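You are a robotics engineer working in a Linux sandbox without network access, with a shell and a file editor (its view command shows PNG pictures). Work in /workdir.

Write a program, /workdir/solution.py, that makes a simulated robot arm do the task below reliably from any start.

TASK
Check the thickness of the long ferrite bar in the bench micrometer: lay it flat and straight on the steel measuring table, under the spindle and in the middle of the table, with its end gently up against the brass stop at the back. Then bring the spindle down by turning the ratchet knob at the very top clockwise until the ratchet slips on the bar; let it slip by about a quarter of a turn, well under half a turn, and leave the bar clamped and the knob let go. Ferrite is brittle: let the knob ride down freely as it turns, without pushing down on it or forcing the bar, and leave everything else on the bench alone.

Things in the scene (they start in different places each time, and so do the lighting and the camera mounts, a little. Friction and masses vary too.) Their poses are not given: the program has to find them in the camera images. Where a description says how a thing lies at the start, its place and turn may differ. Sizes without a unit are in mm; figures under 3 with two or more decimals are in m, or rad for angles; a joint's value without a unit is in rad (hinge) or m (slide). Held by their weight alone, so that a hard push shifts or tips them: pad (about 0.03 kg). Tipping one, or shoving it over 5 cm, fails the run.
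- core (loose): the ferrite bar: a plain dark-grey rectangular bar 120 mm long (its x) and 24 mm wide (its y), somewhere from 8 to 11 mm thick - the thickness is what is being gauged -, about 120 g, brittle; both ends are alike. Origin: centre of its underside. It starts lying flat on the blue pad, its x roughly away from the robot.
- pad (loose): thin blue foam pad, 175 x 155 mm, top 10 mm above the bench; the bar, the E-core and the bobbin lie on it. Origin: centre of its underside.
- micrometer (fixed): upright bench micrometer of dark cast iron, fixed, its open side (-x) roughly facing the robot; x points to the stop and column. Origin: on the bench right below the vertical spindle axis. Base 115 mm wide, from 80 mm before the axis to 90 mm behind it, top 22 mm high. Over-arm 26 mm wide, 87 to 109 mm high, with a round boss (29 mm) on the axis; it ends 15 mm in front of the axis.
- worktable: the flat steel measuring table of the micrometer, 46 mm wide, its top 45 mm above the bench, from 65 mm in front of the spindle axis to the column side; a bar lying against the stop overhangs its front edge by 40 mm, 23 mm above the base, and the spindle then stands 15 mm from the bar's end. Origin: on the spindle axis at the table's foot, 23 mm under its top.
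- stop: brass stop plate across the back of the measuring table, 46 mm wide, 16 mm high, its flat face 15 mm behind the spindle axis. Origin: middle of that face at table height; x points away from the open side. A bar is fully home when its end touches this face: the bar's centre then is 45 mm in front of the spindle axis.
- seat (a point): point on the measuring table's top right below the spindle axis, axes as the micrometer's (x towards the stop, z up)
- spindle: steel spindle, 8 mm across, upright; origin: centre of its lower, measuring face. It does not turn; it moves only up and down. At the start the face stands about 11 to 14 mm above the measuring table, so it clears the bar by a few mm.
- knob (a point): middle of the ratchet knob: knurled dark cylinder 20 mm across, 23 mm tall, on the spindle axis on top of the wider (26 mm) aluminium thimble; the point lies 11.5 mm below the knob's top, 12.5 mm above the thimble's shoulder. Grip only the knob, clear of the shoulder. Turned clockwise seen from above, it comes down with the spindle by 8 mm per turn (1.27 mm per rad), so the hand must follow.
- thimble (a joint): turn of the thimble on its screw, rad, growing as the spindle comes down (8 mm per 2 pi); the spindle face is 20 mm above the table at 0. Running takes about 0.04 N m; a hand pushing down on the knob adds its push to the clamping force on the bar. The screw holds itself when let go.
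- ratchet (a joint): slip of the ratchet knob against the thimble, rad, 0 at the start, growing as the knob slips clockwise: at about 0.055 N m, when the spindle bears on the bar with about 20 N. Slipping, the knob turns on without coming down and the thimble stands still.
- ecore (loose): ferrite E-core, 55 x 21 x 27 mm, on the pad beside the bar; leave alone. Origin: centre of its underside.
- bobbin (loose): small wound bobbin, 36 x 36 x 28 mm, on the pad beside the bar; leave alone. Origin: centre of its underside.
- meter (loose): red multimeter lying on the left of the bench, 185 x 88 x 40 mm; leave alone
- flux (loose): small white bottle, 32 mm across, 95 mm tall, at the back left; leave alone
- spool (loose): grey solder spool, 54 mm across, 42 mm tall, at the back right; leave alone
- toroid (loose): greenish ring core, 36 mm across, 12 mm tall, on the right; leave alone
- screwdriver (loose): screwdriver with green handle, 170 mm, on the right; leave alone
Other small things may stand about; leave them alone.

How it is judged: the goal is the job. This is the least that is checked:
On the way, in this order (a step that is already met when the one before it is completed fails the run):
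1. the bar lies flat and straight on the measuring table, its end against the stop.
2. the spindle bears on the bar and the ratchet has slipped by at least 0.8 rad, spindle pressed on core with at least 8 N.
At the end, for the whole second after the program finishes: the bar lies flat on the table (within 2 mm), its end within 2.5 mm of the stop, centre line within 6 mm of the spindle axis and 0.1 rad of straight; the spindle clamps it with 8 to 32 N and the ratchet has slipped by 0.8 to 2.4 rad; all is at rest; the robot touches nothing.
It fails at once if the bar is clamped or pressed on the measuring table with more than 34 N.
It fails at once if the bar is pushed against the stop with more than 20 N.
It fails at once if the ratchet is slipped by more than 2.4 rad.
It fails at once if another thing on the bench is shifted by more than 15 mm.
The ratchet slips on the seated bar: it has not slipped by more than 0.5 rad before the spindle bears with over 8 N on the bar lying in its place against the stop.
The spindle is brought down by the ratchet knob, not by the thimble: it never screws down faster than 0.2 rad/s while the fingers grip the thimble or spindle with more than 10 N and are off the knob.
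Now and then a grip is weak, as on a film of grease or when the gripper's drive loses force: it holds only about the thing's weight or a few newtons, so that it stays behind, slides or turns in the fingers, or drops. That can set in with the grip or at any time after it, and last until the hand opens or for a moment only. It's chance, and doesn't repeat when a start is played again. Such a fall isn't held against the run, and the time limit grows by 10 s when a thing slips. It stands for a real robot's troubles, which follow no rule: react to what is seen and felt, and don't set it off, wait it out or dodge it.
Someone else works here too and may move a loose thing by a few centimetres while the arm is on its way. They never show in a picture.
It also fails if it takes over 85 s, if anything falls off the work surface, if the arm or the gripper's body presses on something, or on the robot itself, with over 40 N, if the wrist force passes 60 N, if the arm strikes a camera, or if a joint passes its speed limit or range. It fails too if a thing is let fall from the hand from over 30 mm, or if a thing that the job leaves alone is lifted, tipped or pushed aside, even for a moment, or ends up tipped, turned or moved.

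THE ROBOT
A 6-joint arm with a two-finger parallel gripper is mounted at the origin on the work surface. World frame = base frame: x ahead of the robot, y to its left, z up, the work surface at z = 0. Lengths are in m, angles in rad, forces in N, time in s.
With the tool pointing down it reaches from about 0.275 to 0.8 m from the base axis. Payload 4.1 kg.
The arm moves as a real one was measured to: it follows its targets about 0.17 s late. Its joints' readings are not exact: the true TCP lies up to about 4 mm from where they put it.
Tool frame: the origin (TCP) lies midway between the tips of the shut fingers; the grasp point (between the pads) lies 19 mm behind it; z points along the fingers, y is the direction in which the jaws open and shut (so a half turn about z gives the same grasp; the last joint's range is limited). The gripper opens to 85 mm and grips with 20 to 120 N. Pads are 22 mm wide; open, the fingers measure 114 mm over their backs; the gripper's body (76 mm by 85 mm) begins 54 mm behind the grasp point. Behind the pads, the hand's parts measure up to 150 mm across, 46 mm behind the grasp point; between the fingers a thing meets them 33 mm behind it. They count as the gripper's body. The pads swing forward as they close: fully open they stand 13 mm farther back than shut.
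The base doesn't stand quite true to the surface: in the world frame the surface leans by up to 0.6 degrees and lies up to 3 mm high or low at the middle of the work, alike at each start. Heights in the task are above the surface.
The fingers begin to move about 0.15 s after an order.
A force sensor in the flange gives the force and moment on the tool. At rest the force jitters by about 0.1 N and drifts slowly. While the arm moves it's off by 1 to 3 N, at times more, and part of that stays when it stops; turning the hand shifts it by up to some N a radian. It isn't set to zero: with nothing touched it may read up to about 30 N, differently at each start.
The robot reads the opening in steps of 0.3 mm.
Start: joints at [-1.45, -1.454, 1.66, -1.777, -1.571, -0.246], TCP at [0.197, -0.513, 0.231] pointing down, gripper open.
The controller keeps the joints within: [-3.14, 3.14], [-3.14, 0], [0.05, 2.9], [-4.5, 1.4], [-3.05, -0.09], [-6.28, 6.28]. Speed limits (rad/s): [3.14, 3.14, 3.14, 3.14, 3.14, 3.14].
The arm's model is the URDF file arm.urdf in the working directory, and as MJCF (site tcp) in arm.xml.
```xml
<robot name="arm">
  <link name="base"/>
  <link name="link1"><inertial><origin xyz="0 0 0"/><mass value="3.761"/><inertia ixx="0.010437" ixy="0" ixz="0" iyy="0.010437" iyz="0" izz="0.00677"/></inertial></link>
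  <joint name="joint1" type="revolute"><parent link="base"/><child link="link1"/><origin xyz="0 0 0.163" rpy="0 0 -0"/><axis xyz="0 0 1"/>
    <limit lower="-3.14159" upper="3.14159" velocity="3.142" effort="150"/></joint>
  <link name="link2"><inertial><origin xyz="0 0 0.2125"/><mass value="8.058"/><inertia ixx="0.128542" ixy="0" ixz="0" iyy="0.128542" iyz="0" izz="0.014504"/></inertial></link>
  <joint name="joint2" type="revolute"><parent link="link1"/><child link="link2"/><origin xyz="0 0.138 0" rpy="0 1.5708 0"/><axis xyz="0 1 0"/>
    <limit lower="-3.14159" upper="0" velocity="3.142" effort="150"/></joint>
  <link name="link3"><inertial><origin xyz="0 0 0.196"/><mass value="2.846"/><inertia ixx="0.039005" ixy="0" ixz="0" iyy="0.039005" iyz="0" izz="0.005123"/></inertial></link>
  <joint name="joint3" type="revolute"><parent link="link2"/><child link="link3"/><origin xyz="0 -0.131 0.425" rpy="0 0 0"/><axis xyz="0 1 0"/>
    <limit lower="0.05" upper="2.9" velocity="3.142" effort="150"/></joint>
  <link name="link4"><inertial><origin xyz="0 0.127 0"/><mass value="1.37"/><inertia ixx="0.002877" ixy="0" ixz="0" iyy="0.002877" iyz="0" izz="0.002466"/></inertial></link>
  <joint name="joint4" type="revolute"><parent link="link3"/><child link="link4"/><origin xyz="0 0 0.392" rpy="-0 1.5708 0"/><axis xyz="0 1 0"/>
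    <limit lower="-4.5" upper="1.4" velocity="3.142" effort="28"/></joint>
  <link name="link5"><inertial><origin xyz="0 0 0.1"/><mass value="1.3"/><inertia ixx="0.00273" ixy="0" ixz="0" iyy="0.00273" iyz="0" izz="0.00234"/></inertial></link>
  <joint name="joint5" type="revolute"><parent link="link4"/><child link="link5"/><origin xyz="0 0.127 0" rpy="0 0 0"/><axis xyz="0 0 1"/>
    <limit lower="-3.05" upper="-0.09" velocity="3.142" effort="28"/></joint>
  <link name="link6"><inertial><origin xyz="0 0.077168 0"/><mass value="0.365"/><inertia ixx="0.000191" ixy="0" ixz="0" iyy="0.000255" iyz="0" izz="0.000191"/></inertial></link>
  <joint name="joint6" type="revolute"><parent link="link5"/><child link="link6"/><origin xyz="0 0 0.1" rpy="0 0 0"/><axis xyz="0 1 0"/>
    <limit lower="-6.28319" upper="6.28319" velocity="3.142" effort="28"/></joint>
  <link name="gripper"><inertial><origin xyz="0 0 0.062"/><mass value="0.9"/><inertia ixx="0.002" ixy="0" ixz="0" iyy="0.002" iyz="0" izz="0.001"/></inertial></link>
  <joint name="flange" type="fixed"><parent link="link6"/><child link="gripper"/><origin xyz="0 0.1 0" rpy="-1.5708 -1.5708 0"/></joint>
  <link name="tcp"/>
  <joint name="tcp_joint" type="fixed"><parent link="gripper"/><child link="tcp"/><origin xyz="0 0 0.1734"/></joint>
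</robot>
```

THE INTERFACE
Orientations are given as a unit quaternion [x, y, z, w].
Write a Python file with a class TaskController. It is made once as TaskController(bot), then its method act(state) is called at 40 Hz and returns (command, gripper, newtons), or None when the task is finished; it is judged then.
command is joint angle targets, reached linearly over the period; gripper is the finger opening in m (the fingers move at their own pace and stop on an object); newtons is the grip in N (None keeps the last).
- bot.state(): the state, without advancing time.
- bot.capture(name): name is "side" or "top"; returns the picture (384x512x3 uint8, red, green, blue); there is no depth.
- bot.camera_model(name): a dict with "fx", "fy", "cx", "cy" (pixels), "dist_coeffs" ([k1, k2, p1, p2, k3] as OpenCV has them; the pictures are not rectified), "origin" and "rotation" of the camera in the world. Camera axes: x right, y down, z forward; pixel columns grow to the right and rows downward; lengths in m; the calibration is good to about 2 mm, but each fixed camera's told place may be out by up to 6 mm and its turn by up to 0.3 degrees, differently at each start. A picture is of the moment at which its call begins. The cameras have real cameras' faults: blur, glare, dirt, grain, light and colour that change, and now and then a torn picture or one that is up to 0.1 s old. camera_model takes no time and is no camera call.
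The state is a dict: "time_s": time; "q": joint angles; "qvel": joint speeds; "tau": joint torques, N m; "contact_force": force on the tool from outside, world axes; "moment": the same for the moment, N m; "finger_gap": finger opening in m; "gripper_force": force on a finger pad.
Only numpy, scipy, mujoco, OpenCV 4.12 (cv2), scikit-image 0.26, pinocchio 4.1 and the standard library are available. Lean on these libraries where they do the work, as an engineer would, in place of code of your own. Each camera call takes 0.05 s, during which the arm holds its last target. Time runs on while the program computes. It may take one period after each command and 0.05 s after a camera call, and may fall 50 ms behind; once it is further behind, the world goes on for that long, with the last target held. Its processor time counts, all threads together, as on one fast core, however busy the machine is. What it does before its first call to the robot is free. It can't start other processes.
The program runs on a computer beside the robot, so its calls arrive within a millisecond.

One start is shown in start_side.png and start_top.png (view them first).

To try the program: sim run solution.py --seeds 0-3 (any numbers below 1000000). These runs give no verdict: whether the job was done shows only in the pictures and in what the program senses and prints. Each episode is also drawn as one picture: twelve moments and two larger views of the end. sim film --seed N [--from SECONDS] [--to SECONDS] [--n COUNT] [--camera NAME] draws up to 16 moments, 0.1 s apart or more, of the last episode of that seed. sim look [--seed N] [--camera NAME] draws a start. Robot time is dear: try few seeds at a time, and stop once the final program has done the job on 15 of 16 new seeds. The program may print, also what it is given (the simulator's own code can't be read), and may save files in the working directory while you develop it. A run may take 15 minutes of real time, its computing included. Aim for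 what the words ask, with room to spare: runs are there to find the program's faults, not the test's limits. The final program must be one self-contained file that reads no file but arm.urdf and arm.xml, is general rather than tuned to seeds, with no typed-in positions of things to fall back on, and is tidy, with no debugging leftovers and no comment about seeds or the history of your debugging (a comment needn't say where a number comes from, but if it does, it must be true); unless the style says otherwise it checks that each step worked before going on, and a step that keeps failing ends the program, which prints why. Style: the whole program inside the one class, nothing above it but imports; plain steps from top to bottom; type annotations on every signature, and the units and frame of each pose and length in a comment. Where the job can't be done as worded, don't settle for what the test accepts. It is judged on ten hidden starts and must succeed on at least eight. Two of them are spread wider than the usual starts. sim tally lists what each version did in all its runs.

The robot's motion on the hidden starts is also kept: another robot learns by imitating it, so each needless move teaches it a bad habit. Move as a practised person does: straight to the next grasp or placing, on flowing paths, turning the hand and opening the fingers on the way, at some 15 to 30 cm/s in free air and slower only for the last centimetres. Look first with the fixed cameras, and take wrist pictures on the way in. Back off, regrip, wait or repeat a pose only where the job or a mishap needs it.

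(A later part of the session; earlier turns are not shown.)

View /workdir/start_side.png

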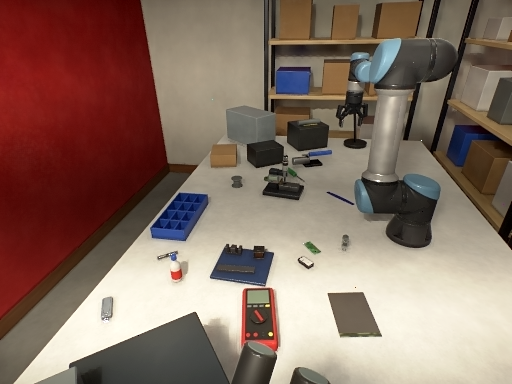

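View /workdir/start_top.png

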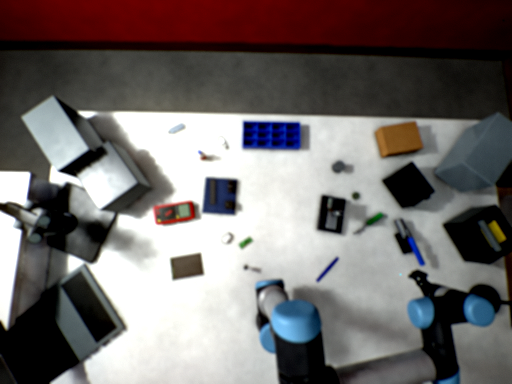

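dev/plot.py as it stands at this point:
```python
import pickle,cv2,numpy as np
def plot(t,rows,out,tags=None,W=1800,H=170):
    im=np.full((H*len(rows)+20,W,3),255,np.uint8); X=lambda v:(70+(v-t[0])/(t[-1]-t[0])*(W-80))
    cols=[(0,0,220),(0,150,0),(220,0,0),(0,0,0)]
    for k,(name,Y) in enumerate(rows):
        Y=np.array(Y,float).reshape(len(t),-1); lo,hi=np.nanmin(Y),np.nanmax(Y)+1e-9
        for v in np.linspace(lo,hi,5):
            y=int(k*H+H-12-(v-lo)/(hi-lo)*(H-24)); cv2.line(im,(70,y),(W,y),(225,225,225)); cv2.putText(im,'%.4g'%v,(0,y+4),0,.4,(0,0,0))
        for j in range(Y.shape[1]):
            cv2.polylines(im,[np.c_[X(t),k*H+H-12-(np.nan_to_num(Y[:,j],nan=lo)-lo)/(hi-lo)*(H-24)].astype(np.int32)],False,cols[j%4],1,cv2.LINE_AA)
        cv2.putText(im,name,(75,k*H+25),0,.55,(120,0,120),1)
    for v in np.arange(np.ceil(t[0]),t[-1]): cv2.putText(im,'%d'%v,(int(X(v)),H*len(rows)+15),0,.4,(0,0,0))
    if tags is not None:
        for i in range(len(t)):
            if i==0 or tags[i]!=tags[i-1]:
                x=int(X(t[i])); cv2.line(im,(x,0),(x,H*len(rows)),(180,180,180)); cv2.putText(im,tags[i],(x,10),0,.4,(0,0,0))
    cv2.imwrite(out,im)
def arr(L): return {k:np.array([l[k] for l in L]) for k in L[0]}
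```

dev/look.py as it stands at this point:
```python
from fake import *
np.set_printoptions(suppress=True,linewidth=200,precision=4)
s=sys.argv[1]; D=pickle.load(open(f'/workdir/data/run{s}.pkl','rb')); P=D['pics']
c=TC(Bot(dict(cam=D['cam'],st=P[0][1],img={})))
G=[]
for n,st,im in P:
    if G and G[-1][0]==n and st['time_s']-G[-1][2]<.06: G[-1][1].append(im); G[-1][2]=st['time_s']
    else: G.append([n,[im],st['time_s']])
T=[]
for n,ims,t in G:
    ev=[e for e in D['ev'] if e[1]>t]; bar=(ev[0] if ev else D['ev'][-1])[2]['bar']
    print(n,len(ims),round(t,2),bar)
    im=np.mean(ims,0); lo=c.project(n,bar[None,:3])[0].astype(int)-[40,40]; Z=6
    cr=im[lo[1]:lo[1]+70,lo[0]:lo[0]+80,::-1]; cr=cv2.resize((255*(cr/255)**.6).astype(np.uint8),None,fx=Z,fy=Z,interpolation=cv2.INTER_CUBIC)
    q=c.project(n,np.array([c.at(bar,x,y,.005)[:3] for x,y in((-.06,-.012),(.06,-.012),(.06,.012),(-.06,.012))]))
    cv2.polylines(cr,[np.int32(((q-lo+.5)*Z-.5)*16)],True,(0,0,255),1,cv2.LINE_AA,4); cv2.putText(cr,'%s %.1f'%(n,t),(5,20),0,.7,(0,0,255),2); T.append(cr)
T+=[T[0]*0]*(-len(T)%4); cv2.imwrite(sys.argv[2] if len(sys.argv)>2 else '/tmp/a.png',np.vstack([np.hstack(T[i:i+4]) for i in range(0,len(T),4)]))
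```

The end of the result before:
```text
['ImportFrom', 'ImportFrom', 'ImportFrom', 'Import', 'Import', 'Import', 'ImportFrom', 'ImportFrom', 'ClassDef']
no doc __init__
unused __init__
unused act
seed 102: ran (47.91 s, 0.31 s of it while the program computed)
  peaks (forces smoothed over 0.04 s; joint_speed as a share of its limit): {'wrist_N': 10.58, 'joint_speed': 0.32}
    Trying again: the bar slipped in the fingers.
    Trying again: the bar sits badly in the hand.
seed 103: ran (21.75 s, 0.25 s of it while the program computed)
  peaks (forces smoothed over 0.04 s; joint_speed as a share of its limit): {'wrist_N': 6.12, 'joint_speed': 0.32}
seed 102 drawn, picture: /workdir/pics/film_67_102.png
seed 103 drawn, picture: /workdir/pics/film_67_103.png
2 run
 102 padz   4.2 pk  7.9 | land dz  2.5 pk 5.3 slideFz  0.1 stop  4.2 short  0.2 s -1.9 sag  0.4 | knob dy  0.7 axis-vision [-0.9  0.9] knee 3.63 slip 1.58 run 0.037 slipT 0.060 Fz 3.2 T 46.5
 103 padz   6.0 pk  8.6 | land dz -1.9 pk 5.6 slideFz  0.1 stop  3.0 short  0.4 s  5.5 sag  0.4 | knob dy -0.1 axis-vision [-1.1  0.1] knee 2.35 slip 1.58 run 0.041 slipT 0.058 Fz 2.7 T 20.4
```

```bash
cd /workdir && python - <<'P'
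import sys; sys.path.insert(0,'/workdir/dev')
from plot import *
np.set_printoptions(suppress=True,linewidth=220,precision=4)
for s in (102,):
    D=pickle.load(open(f'/workdir/data/run{s}.pkl','rb')); A=arr(D['log']); print(s)
    for e in D['ev']: print('  ',e[0],round(e[1],2),e[2]['bar'],e[2]['hand'],e[2]['in_hand'],e[2]['micrometer'][:3])
    i=np.nonzero(A['tag']=='recover')[0][0]
    for k in range(i-10,i+20,2): print(round(A['time_s'][k],2),A['tag'][k],A['p'][k,:3].round(4),round(A['finger_gap'][k],4),round(A['gripper_force'][k],1),A['contact_force'][k].round(1))
P
python dev/look.py 102 /tmp/a.png; sim tally | tail -3
```

View /tmp/a.png

```text
102
   measure_micrometer 0.0 [ 0.5529 -0.1177  0.01    0.1649  0.    ] [ 0.1973 -0.5134  0.2313 -1.204  -0.    ] [0. 0. 0.] [0. 0. 0.]
   pick_bar 0.9 [ 0.5529 -0.1177  0.01    0.1649  0.    ] [ 0.1973 -0.5134  0.2313 -1.204  -0.0001] [ 0.007   0.     -0.0022] [0.5294 0.1773 0.    ]
   close_on_bar 4.6 [ 0.5529 -0.1177  0.01    0.1649  0.    ] [ 0.546  -0.1189  0.0042  0.1649  0.2   ] [ 0.007   0.     -0.0022] [0.5294 0.1773 0.    ]
   lay_bar 4.97 [ 0.5529 -0.1177  0.01    0.1649  0.    ] [ 0.5461 -0.1189  0.0089  0.1649  0.2003] [ 0.007   0.     -0.0022] [ 0.5294  0.1773 -0.0031]
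   recover 6.22 [ 0.5529 -0.1177  0.01    0.1649  0.    ] [ 0.3978 -0.0145  0.0679 -0.0208  0.1993] [ 0.007   0.     -0.0022] [ 0.5294  0.1773 -0.0031]
   put_bar_back 6.53 [ 0.5529 -0.1177  0.01    0.1649  0.    ] [ 0.3756  0.0314  0.067  -0.0614  0.1997] [ 0.007   0.     -0.0022] [ 0.5294  0.1773 -0.0031]
   let_go 10.3 [ 0.5529 -0.1177  0.01    0.1649  0.    ] [ 0.5459 -0.1188  0.0134  0.1649  0.1998] [ 0.007   0.     -0.0022] [ 0.5294  0.1773 -0.0031]
   put_bar_back 10.57 [ 0.5529 -0.1177  0.01    0.1649  0.    ] [ 0.546  -0.1189  0.0133  0.165   0.1999] [ 0.007   0.     -0.0022] [ 0.5294  0.1773 -0.0031]
   find_bar_below_hand 11.7 [ 0.5529 -0.1177  0.01    0.1649  0.    ] [ 0.5417 -0.0932  0.026   0.1651  0.2   ] [ 0.007   0.     -0.0022] [ 0.5294  0.1773 -0.0031]
   pick_bar 12.43 [ 0.5529 -0.1158  0.01    0.2649  0.    ] [ 0.5457 -0.1164  0.0842  0.1649  0.2004] [ 0.005   0.     -0.0022] [ 0.5294  0.1773 -0.0031]
   close_on_bar 16.45 [ 0.5529 -0.1158  0.01    0.2649  0.    ] [ 0.5481 -0.1172  0.0043  0.2649  0.2   ] [ 0.005   0.     -0.0022] [ 0.5294  0.1773 -0.0031]
   lay_bar 16.82 [ 0.5529 -0.1158  0.01    0.2649  0.    ] [ 0.5482 -0.1172  0.0091  0.2649  0.2004] [ 0.005   0.     -0.0022] [ 0.5294  0.1773 -0.003 ]
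   measure_held_bar 19.1 [ 0.5529 -0.1158  0.01    0.2649  0.    ] [ 0.3711  0.1895  0.0643 -0.1139  0.1995] [ 0.005   0.     -0.0022] [ 0.5294  0.1773 -0.003 ]
   recover 19.8 [ 0.5529 -0.1158  0.01    0.2649  0.    ] [ 0.3929  0.193   0.0614 -0.1147  0.1998] [-0.0038  0.     -0.0022] [ 0.5294  0.1773 -0.003 ]
   put_bar_back 20.1 [ 0.5529 -0.1177  0.01    0.1649  0.    ] [ 0.4059  0.1915  0.0596 -0.1148  0.1998] [-0.0038  0.     -0.0022] [ 0.5294  0.1773 -0.003 ]
   let_go 24.73 [ 0.5529 -0.1177  0.01    0.1649  0.    ] [ 0.5566 -0.1171  0.0093  0.1649  0.1997] [-0.0038  0.     -0.0022] [ 0.5294  0.1773 -0.003 ]
   find_bar_below_hand 25.0 [ 0.5529 -0.1177  0.01    0.1649  0.    ] [ 0.5566 -0.1171  0.0092  0.1649  0.1999] [-0.0038  0.     -0.0022] [ 0.5294  0.1773 -0.003 ]
   pick_bar 25.77 [ 0.5596 -0.1171  0.01    0.0649  0.    ] [ 0.5568 -0.1172  0.0835  0.165   0.2006] [ 0.005   0.     -0.0022] [ 0.5294  0.1773 -0.003 ]
   close_on_bar 29.82 [ 0.5596 -0.1171  0.01    0.0649  0.    ] [ 0.5546 -0.1174  0.0041  0.0649  0.2001] [ 0.005   0.     -0.0022] [ 0.5294  0.1773 -0.003 ]
   lay_bar 30.2 [ 0.5596 -0.1171  0.01    0.0649  0.    ] [ 0.5547 -0.1175  0.0088  0.0649  0.2004] [ 0.005   0.     -0.0022] [ 0.5294  0.1773 -0.0032]
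   measure_held_bar 32.5 [ 0.5596 -0.1171  0.01    0.0649  0.    ] [ 0.3713  0.1905  0.064  -0.1142  0.1996] [ 0.005   0.     -0.0022] [ 0.5294  0.1773 -0.0032]
   lay_bar 33.2 [ 0.5596 -0.1171  0.01    0.0649  0.    ] [ 0.3929  0.193   0.0611 -0.1147  0.1997] [-0.0019  0.     -0.0022] [ 0.5274  0.1814 -0.0032]
   push_bar_home 34.35 [ 0.5596 -0.1171  0.01    0.0649  0.    ] [ 0.4552  0.1896  0.0466 -0.1147  0.1997] [-0.0019  0.     -0.0026] [ 0.5268  0.1844 -0.001 ]
   let_go 37.1 [ 0.4821  0.1896  0.044  -0.1147  0.    ] [ 0.4838  0.1894  0.0471 -0.1147  0.1995] [-0.0019  0.     -0.0026] [ 0.5268  0.1844 -0.001 ]
   grip_knob 37.38 [ 0.4821  0.1896  0.044  -0.1147  0.    ] [ 0.4837  0.1894  0.0471 -0.1147  0.1995] [-0.0019  0.     -0.0026] [ 0.5268  0.1844 -0.001 ]
   close_on_knob 38.83 [ 0.4821  0.1896  0.044  -0.1147  0.    ] [ 0.5252  0.1846  0.1622 -0.1148  0.0015] [-0.0019  0.     -0.0026] [ 0.5268  0.1844 -0.001 ]
   screw_down 40.1 [ 0.4821  0.1896  0.044  -0.1147  0.    ] [ 0.5267  0.1851  0.1622 -0.1146  0.0002] [-0.0019  0.     -0.0026] [ 0.5269  0.1851 -0.001 ]
   slip_ratchet 44.2 [ 0.4821  0.1896  0.044  -0.1147  0.    ] [ 0.5257  0.1859  0.1575 -3.941  -0.0002] [-0.0019  0.     -0.0026] [ 0.5269  0.1851 -0.001 ]
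   let_go 45.58 [ 0.4821  0.1896  0.044  -0.1147  0.    ] [ 0.5263  0.1859  0.1576 -5.2849  0.0001] [-0.0019  0.     -0.0026] [ 0.5269  0.1851 -0.001 ]
   withdraw 45.85 [ 0.4821  0.1896  0.044  -0.1147  0.    ] [ 0.5263  0.1859  0.1576 -5.3252 -0.    ] [-0.0019  0.     -0.0026] [ 0.5269  0.1851 -0.001 ]
   end 46.55 [ 0.4821  0.1896  0.044  -0.1147  0.    ] [ 0.5265  0.1859  0.2008 -5.3272  0.0004] [-0.0019  0.     -0.0026] [ 0.5269  0.1851 -0.001 ]
5.98 lay_bar [ 0.4354 -0.063   0.0685] 0.0217 58.8 [ 5.2 -5.  -1.1]
6.02 lay_bar [ 0.4269 -0.0542  0.0685] 0.0217 58.8 [ 5.  -4.7 -2.1]
6.08 lay_bar [ 0.4188 -0.0449  0.0684] 0.0217 58.8 [ 5.3 -4.2 -2.5]
6.12 lay_bar [ 0.4113 -0.0351  0.0683] 0.0233 19.0 [ 4.9 -5.3 -2.3]
6.18 lay_bar [ 0.4043 -0.025   0.0682] 0.0238 6.1 [ 4.2 -5.6 -0.6]
6.22 recover [ 0.3978 -0.0145  0.0679] 0.0201 58.3 [ 3.9 -4.3 -1.3]
6.28 recover [ 0.392  -0.0037  0.0677] 0.0198 58.7 [ 3.9 -3.9 -2.1]
6.32 recover [0.387  0.0065 0.0676] 0.0198 58.7 [ 4.4 -3.5 -2.6]
6.38 recover [0.3829 0.015  0.0674] 0.0198 58.7 [ 4.3 -3.1 -2.1]
6.42 recover [0.3798 0.0219 0.0672] 0.0198 58.7 [ 4.4 -3.9 -2.4]
6.48 recover [0.3774 0.0273 0.0671] 0.0198 58.7 [ 4.5 -4.2 -2. ]
6.52 put_bar_back [0.3756 0.0314 0.067 ] 0.0198 58.7 [ 4.9 -4.9 -2. ]
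6.58 put_bar_back [0.3744 0.0344 0.067 ] 0.0198 58.7 [ 4.7 -4.1 -1.9]
6.62 put_bar_back [0.3734 0.0363 0.067 ] 0.0198 58.7 [ 5.  -3.8 -2. ]
6.68 put_bar_back [0.3728 0.037  0.0674] 0.0198 58.7 [ 5.1 -3.6 -2.2]
side 4 0.15 [ 0.5529 -0.1177  0.01    0.1649  0.    ]
top 4 0.35 [ 0.5529 -0.1177  0.01    0.1649  0.    ]
side 1 3.17 [ 0.5529 -0.1177  0.01    0.1649  0.    ]
side 5 12.62 [ 0.5529 -0.1158  0.01    0.2649  0.    ]
side 3 19.2 [ 0.5529 -0.1158  0.01    0.2649  0.    ]
side 5 25.98 [ 0.5596 -0.1171  0.01    0.0649  0.    ]
side 3 32.6 [ 0.5596 -0.1171  0.01    0.0649  0.    ]
version 17, dev/trial.py: 2 runs, on seeds 100-101; peak wrist force 5 N, highest fall 0 mm, largest shift of a thing to be left alone 0 mm
version 18, dev/trial.py: 2 runs, on seeds 102-103; peak wrist force 11 N, highest fall 0 mm, largest shift of a thing to be left alone 2 mm
The program as it stands hasn't run.
```

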